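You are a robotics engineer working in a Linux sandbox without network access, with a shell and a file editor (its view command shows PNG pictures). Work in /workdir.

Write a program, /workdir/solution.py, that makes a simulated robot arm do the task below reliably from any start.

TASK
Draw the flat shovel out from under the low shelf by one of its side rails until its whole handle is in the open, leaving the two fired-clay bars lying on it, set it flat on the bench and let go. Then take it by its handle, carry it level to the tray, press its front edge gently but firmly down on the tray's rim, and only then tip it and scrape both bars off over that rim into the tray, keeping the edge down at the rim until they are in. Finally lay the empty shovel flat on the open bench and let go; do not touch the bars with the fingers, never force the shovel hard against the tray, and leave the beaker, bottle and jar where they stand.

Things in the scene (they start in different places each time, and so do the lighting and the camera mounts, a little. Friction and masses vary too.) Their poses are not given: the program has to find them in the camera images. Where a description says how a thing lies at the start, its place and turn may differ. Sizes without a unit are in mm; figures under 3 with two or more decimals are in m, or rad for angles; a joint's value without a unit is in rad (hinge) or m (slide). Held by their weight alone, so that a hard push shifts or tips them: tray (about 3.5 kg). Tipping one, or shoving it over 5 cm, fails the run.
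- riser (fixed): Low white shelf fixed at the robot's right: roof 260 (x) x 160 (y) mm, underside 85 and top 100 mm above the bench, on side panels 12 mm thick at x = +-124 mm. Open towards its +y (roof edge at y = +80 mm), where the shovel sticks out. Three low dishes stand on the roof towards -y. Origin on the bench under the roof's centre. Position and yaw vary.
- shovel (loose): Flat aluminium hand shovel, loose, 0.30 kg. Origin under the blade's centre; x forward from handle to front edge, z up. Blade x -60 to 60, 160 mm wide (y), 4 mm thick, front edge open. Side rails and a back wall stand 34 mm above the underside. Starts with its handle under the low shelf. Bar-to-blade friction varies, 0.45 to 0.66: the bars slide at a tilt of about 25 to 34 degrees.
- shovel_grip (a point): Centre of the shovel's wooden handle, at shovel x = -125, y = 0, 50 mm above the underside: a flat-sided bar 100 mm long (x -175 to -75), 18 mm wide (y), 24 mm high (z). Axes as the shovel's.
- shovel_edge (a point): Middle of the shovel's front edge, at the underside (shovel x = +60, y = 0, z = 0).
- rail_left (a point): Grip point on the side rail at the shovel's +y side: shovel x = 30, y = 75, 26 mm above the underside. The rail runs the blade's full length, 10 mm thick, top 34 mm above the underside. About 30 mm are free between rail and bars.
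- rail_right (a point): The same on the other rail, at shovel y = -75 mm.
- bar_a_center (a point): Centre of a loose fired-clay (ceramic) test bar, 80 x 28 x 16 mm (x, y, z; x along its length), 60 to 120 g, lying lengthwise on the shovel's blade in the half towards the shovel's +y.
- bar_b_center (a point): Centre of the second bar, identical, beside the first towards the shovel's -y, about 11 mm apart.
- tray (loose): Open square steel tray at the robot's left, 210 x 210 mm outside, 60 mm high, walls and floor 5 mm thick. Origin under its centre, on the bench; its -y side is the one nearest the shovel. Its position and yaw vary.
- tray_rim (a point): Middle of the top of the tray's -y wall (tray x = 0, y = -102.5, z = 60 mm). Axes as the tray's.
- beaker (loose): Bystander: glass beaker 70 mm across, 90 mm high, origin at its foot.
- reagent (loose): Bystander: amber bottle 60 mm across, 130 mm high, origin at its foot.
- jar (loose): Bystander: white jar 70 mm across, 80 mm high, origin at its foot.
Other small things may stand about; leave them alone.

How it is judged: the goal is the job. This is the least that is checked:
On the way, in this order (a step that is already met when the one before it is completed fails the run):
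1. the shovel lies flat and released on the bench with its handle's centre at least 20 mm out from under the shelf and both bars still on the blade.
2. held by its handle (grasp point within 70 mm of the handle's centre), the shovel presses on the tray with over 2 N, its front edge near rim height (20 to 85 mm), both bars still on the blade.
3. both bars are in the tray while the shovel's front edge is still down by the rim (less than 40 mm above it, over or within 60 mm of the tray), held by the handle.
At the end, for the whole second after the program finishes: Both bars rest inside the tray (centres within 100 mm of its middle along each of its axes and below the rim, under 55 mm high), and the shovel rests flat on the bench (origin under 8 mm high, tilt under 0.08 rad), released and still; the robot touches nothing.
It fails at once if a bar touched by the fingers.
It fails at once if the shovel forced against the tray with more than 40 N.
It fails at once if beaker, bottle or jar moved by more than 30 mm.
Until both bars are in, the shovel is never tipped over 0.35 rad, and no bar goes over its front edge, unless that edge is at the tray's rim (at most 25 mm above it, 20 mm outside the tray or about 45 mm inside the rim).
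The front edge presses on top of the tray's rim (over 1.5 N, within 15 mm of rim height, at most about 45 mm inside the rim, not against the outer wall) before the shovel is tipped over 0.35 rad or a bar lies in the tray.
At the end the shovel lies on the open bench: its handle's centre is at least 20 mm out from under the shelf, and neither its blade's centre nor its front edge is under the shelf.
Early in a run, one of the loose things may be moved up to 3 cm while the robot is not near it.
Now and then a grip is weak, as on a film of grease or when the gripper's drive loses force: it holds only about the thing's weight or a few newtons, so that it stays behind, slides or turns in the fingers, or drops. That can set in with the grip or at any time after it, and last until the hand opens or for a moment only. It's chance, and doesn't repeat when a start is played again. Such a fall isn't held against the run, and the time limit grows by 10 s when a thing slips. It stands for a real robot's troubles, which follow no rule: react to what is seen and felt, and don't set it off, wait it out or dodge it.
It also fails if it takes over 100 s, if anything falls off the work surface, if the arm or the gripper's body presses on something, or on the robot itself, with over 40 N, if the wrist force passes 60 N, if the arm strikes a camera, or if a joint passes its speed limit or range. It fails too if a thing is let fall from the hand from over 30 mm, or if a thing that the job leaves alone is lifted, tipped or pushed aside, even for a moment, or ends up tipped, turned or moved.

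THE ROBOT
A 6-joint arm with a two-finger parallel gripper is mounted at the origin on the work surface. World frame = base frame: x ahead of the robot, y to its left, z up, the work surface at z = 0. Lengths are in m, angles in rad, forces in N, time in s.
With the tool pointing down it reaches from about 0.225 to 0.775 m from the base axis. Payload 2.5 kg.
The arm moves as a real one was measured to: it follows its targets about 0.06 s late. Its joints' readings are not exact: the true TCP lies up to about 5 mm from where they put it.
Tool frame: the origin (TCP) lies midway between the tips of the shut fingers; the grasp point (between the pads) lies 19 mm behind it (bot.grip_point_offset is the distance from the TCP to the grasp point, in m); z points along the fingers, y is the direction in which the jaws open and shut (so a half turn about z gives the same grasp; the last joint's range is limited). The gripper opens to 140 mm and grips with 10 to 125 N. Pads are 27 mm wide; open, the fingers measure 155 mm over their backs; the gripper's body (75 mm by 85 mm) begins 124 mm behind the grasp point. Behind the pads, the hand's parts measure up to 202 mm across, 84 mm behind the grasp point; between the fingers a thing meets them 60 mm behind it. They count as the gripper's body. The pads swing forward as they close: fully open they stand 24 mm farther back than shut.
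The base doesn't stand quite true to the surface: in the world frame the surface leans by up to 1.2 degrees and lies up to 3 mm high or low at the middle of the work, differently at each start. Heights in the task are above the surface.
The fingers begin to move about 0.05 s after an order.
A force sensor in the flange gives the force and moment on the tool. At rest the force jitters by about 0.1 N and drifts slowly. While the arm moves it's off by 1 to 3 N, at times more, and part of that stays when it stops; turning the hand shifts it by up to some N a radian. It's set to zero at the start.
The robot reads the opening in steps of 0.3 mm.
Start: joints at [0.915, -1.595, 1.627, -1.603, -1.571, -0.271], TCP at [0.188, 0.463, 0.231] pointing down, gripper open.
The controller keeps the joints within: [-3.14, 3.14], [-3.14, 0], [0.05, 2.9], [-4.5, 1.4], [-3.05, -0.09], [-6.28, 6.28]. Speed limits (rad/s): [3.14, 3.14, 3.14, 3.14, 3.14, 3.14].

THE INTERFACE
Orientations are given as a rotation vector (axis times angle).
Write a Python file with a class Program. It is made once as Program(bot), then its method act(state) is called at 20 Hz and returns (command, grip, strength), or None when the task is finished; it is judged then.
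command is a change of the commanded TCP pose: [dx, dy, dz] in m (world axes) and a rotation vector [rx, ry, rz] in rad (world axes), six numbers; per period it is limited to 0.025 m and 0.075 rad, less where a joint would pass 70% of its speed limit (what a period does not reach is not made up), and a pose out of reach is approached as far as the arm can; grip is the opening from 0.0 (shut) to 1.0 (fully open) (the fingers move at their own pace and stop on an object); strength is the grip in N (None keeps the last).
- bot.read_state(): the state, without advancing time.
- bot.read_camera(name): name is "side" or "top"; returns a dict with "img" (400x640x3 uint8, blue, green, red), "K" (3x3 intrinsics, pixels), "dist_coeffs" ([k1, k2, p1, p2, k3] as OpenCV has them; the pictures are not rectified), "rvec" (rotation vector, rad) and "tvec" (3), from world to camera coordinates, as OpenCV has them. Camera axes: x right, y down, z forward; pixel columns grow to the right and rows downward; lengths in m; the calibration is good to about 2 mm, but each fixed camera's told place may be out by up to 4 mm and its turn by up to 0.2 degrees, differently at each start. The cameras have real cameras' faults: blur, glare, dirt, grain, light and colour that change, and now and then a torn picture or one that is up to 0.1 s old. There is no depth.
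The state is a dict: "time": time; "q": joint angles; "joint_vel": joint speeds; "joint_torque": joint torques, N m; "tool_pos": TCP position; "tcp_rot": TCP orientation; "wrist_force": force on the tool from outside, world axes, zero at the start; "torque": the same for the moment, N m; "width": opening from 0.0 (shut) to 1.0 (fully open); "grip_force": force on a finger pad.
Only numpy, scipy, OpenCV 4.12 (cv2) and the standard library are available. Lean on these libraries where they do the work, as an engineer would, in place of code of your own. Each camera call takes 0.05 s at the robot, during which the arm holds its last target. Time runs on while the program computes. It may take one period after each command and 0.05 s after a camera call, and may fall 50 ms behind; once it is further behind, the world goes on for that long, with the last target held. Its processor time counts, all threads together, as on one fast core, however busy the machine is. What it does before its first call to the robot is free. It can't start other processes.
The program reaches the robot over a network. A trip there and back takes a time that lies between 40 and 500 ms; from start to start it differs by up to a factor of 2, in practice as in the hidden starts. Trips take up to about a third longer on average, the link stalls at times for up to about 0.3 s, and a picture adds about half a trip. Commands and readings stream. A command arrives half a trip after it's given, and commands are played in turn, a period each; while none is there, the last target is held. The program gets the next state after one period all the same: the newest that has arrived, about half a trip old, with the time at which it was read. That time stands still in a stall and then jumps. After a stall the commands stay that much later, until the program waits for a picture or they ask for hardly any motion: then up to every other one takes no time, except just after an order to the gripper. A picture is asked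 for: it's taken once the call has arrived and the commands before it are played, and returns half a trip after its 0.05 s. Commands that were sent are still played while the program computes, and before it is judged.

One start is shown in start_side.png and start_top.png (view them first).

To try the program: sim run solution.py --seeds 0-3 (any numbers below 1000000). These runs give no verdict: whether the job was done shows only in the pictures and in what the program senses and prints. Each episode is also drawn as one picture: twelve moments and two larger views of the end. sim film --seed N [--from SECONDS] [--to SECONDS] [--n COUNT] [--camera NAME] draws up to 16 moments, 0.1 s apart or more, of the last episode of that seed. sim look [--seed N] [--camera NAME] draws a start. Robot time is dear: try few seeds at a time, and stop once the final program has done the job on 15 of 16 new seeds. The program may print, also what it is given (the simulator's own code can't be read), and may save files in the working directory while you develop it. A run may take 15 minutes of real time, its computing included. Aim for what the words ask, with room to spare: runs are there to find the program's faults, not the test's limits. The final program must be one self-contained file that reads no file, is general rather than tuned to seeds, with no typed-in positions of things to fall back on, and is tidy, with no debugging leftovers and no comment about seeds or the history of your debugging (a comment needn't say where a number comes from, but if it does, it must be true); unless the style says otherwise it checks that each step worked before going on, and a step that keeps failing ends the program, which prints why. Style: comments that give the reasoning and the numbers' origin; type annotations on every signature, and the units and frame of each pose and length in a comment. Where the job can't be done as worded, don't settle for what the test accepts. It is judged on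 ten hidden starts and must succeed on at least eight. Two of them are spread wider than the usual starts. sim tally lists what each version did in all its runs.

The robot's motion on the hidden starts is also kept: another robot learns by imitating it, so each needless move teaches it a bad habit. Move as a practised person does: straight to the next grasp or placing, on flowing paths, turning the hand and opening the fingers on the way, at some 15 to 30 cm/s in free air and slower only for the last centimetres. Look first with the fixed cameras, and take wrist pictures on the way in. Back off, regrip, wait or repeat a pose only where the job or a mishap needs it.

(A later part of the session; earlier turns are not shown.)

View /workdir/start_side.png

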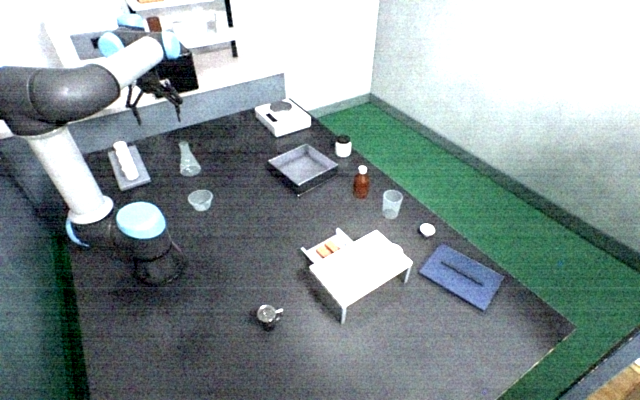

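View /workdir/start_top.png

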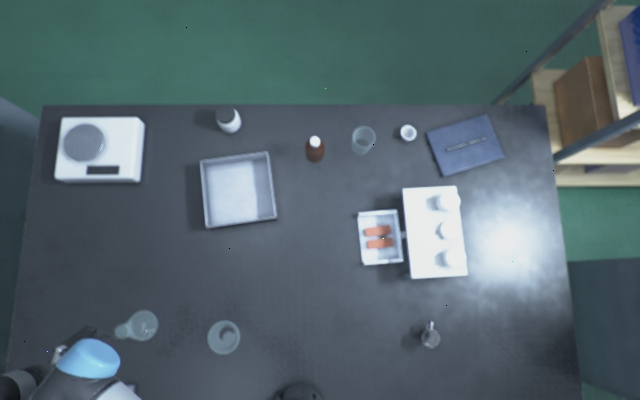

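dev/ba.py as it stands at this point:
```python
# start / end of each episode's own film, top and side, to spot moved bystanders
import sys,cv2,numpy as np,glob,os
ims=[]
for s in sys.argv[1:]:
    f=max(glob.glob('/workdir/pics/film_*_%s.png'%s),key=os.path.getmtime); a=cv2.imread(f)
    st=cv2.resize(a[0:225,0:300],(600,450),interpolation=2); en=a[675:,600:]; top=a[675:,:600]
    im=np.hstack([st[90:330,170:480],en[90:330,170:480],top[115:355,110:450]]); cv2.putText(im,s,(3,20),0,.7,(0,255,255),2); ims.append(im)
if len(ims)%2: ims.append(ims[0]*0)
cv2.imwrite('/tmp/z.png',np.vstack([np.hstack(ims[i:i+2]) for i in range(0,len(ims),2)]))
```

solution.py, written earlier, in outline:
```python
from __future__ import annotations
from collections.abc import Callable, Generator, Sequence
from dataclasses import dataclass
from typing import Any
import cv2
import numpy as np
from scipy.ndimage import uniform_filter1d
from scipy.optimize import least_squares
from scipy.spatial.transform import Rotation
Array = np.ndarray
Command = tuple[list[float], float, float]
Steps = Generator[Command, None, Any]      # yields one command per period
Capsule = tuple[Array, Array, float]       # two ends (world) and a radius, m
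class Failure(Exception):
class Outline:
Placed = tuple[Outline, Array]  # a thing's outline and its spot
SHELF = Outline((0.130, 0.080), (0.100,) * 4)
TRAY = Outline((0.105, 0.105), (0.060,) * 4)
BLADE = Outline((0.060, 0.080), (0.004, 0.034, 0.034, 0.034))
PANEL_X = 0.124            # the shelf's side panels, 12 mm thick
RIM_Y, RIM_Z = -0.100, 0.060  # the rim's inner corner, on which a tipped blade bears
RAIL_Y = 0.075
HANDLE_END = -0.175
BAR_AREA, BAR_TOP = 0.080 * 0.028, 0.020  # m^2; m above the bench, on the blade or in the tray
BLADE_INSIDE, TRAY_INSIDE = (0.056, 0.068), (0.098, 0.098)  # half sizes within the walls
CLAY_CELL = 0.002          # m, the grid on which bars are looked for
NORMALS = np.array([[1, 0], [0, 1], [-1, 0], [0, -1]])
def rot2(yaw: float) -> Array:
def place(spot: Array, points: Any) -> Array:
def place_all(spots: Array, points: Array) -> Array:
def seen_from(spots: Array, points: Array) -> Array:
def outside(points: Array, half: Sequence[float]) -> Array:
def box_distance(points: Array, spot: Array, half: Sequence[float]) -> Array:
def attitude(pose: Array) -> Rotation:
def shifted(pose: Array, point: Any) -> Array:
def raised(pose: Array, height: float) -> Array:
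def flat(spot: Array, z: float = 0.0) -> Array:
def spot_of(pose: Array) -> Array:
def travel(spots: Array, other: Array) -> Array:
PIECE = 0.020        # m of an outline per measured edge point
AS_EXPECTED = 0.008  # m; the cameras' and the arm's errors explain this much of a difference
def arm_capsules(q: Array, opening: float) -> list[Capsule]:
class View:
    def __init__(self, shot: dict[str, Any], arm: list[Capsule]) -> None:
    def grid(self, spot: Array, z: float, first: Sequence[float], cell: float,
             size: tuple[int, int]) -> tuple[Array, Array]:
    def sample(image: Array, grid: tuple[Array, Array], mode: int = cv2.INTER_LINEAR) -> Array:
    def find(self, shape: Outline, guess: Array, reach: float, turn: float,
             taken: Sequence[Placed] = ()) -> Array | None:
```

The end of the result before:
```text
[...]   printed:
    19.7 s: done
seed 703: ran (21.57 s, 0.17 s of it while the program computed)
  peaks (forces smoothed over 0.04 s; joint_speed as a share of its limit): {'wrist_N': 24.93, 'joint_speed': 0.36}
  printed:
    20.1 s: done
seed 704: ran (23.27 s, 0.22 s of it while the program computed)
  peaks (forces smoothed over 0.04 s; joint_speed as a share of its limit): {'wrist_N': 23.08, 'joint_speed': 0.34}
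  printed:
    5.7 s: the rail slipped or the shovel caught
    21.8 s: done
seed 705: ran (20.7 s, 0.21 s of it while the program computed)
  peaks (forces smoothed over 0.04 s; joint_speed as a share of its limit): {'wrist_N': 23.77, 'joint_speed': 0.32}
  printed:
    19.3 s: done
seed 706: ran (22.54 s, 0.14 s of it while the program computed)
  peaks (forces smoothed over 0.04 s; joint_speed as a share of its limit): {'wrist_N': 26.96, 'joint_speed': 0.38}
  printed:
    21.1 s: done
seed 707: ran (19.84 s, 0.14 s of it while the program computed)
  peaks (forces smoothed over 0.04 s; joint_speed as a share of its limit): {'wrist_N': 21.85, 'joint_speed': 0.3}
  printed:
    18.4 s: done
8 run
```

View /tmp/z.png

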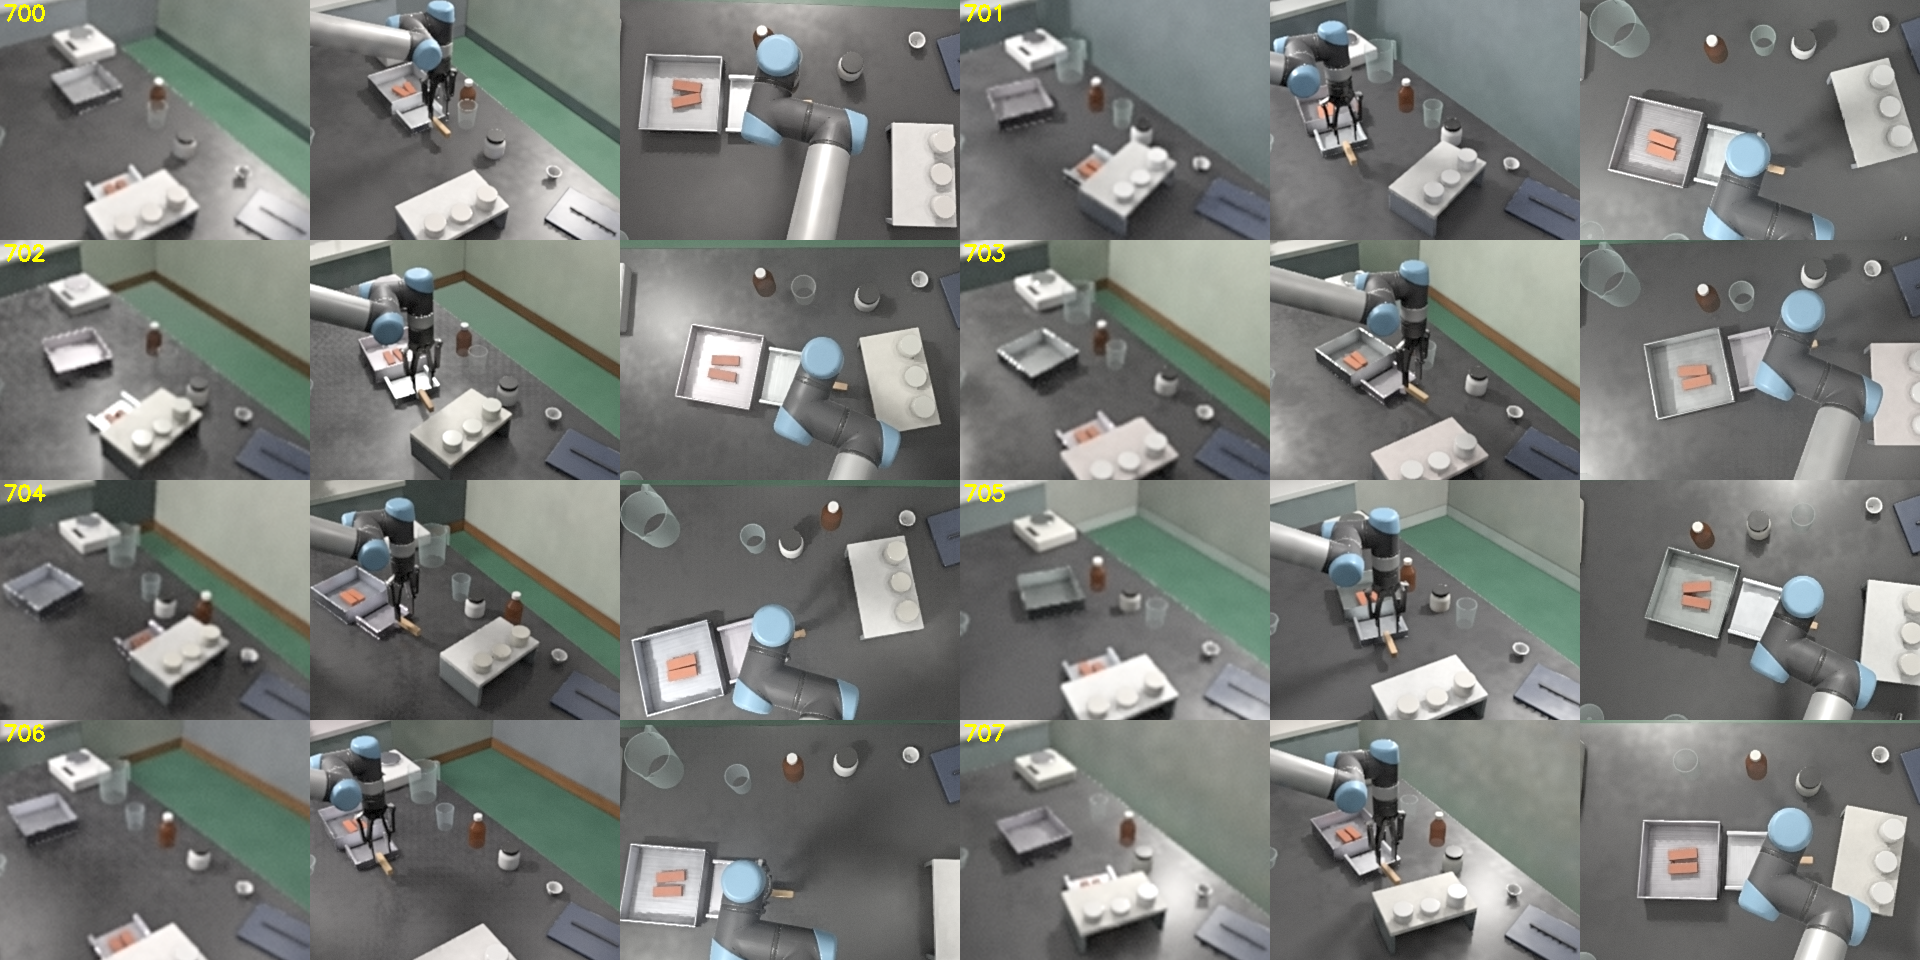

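```bash
cd /workdir; sim film --seed 700 --from 9.6 --to 14.1 --n 16 --camera side; sim run solution.py --seeds 708-715 | grep -v drawn; cd dev; python3 ba.py $(seq 708 715); python3 - <<'E'
import sys,pickle; sys.path.insert(0,'/workdir')
from solution import *
np.set_printoptions(precision=3,suppress=True)
L,S=pickle.load(open('log/s501.pkl','rb'))
class B:
    grip_point_offset=.0188;k=0
    def read_state(b): return S[b.k][2]
    def read_camera(b,n): return S[b.k][1]
b=B();p=Program(b);p.survey();sc=p.scene
for b.k in (0,len(S)-2,len(S)-1):
    p.look();p.track_surroundings();r=sc.rim_spot();v=seen_from(r[None],sc.vessels)[0];d=outside(v,BLADE.half);i=np.argsort(d)[:2]
    print(round(S[b.k][2]['time'],1),'tray',sc.tray,'nearest',sc.vessels[i].tolist(),d[i])
E
cp $(ls -t /workdir/pics/part_*_700.png | head -1) /tmp/f.png
```

View /tmp/z.png

View /tmp/f.png

```text
picture: /workdir/pics/part_3_700.png
seed 708: ran (20.37 s, 0.13 s of it while the program computed)
  peaks (forces smoothed over 0.04 s; joint_speed as a share of its limit): {'wrist_N': 15.35, 'joint_speed': 0.3}
  printed:
    18.9 s: done
seed 709: ran (22.39 s, 0.19 s of it while the program computed)
  peaks (forces smoothed over 0.04 s; joint_speed as a share of its limit): {'wrist_N': 20.14, 'joint_speed': 0.3}
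  printed:
    20.9 s: done
seed 710: ran (22.07 s, 0.29 s of it while the program computed)
  peaks (forces smoothed over 0.04 s; joint_speed as a share of its limit): {'wrist_N': 16.9, 'joint_speed': 0.34}
  printed:
    20.6 s: done
seed 711: ran (22.91 s, 0.19 s of it while the program computed)
  peaks (forces smoothed over 0.04 s; joint_speed as a share of its limit): {'wrist_N': 23.95, 'joint_speed': 0.4}
  printed:
    21.5 s: done
seed 712: ran (21.82 s, 0.09 s of it while the program computed)
  peaks (forces smoothed over 0.04 s; joint_speed as a share of its limit): {'wrist_N': 21.89, 'joint_speed': 0.38}
  printed:
    20.4 s: done
seed 713: ran (22.59 s, 0.42 s of it while the program computed)
  peaks (forces smoothed over 0.04 s; joint_speed as a share of its limit): {'wrist_N': 21.54, 'joint_speed': 0.32}
  printed:
    21.1 s: done
seed 714: ran (21.51 s, 0.21 s of it while the program computed)
  peaks (forces smoothed over 0.04 s; joint_speed as a share of its limit): {'wrist_N': 20.03, 'joint_speed': 0.37}
  printed:
    20.1 s: done
seed 715: ran (21.64 s, 0.33 s of it while the program computed)
  peaks (forces smoothed over 0.04 s; joint_speed as a share of its limit): {'wrist_N': 22.63, 'joint_speed': 0.35}
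  printed:
    20.2 s: done
8 run
0.2 tray [ 0.659  0.226 -0.212] nearest [[0.5903283448528587, 0.04503890284957972], [0.6428283448528587, -0.010961097150420276]] [0.035 0.11 ]
12.2 tray [ 0.652  0.2   -0.211] nearest [[0.5865504093151618, 0.042157677799920135], [0.6460504093151618, -0.006842322200079874]] [0.017 0.09 ]
22.9 tray [ 0.652  0.2   -0.212] nearest [[0.5900345034445577, 0.04564799180548988], [0.6460345034445577, -0.010352008194510112]] [0.016 0.093]
```

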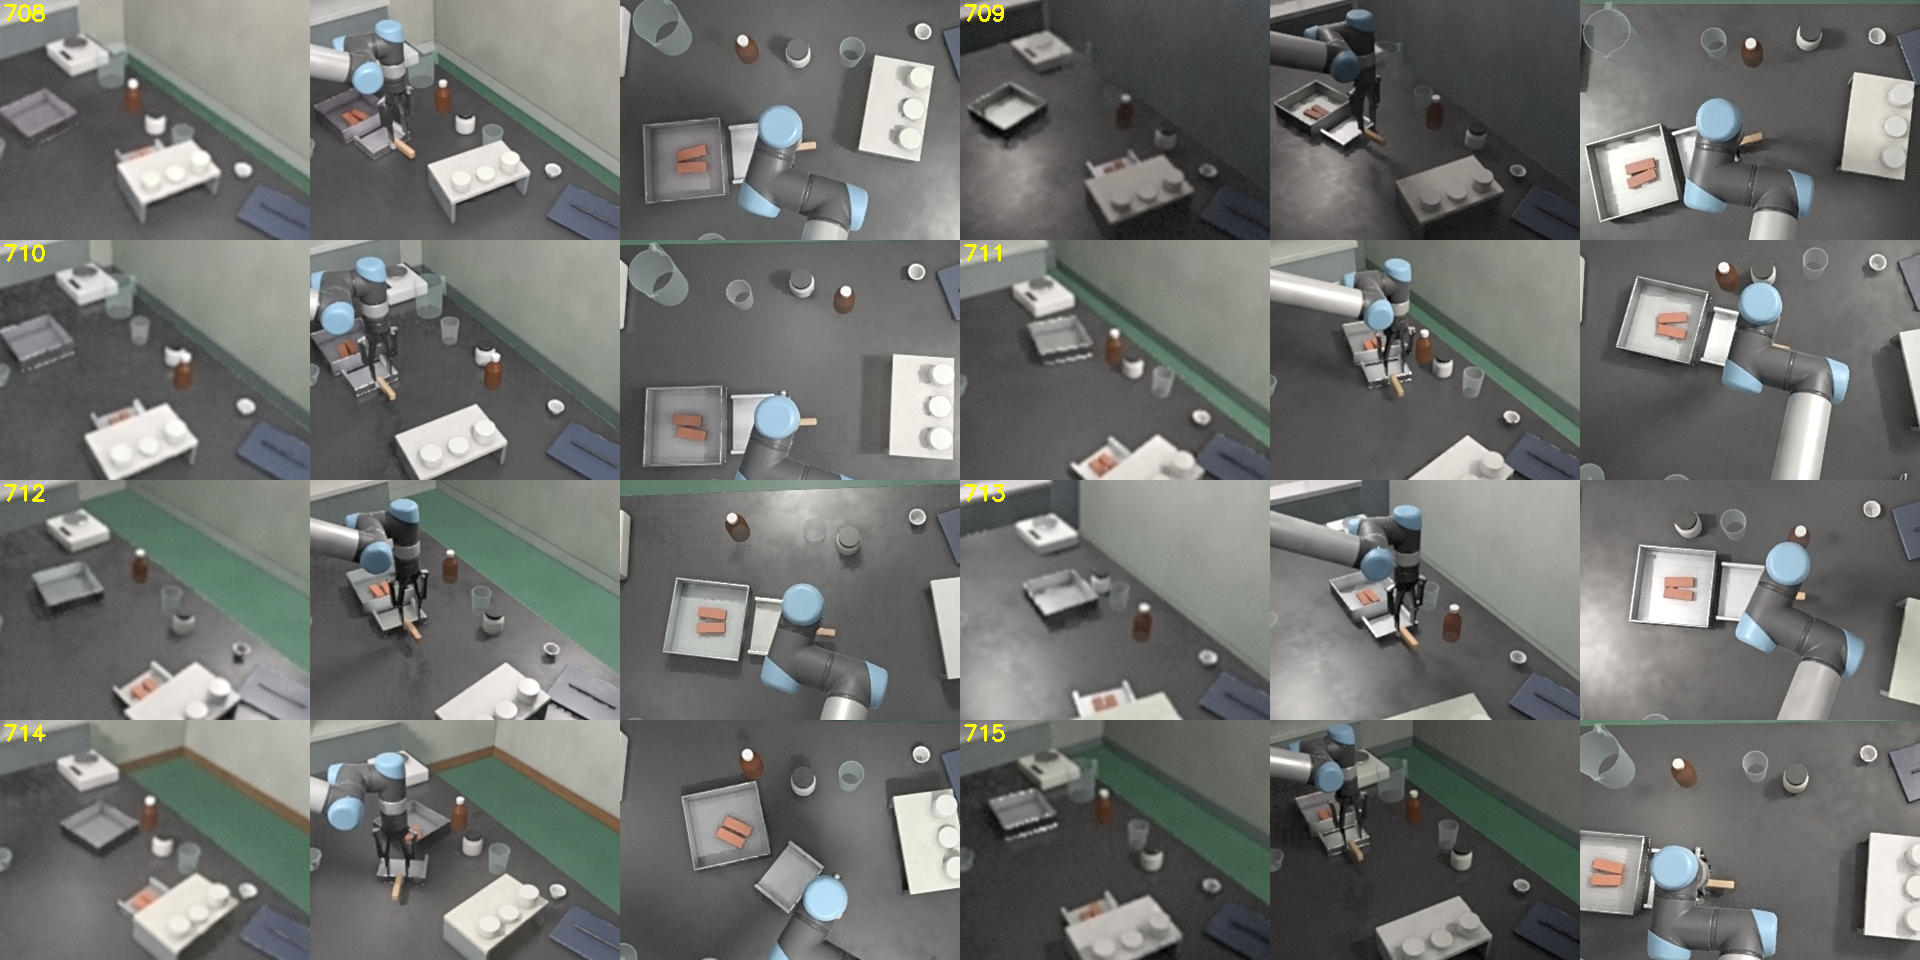

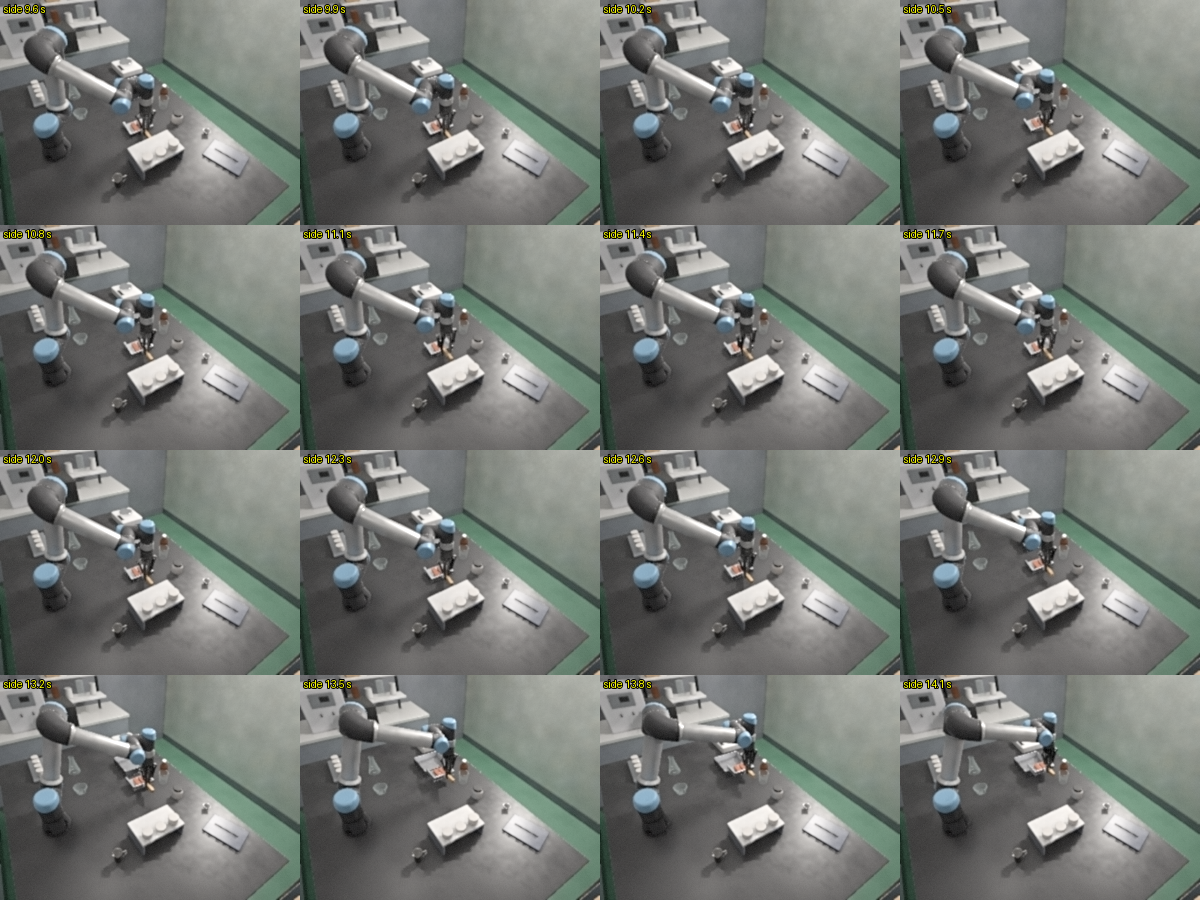

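```bash
cd /workdir && md5sum solution.py && sim tally 2>&1 | tail -60
```

```text
538e823b8947ddaba415319364d02b41  solution.py
versions 1-4: 41 runs
version 5, dev/logged.py: 2 runs, on seeds 9,19; peak wrist force 20 N, highest fall 13 mm, largest shift of a thing to be left alone 0 mm
version 6, dev/logged.py: 1 runs, on seeds 3; peak wrist force 27 N, highest fall 13 mm, largest shift of a thing to be left alone 0 mm
version 7, dev/logged.py: 1 runs, on seeds 17; peak wrist force 18 N, highest fall 14 mm, largest shift of a thing to be left alone 0 mm
version 8, dev/logged.py: 1 runs, on seeds 13; peak wrist force 21 N, highest fall 12 mm, largest shift of a thing to be left alone 0 mm
version 9, dev/logged.py: 1 runs, on seeds 14; peak wrist force 25 N, highest fall 16 mm, largest shift of a thing to be left alone 0 mm
version 10, dev/logged.py: 2 runs, on seeds 15-16; peak wrist force 21 N, highest fall 44 mm, largest shift of a thing to be left alone 0 mm
version 11, dev/capture.py: 40 runs, on seeds 100-139; peak wrist force 0 N, highest fall 0 mm, largest shift of a thing to be left alone 0 mm
version 12, dev/logged.py: 4 runs, on seeds 107,129-131; peak wrist force 28 N, highest fall 17 mm, largest shift of a thing to be left alone 0 mm
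version 13, solution.py: 8 runs, on seeds 500-507; peak wrist force 57 N, highest fall 16 mm, largest shift of a thing to be left alone 68 mm
version 14, dev/logged.py: 3 runs, on seeds 501-502,507; peak wrist force 29 N, highest fall 14 mm, largest shift of a thing to be left alone 68 mm
version 15, dev/logged.py: 2 runs, on seeds 130,501; peak wrist force 27 N, highest fall 17 mm, largest shift of a thing to be left alone 0 mm
version 16, solution.py as it stands: 16 runs, on seeds 700-715; peak wrist force 27 N, highest fall 17 mm, largest shift of a thing to be left alone 0 mm
```

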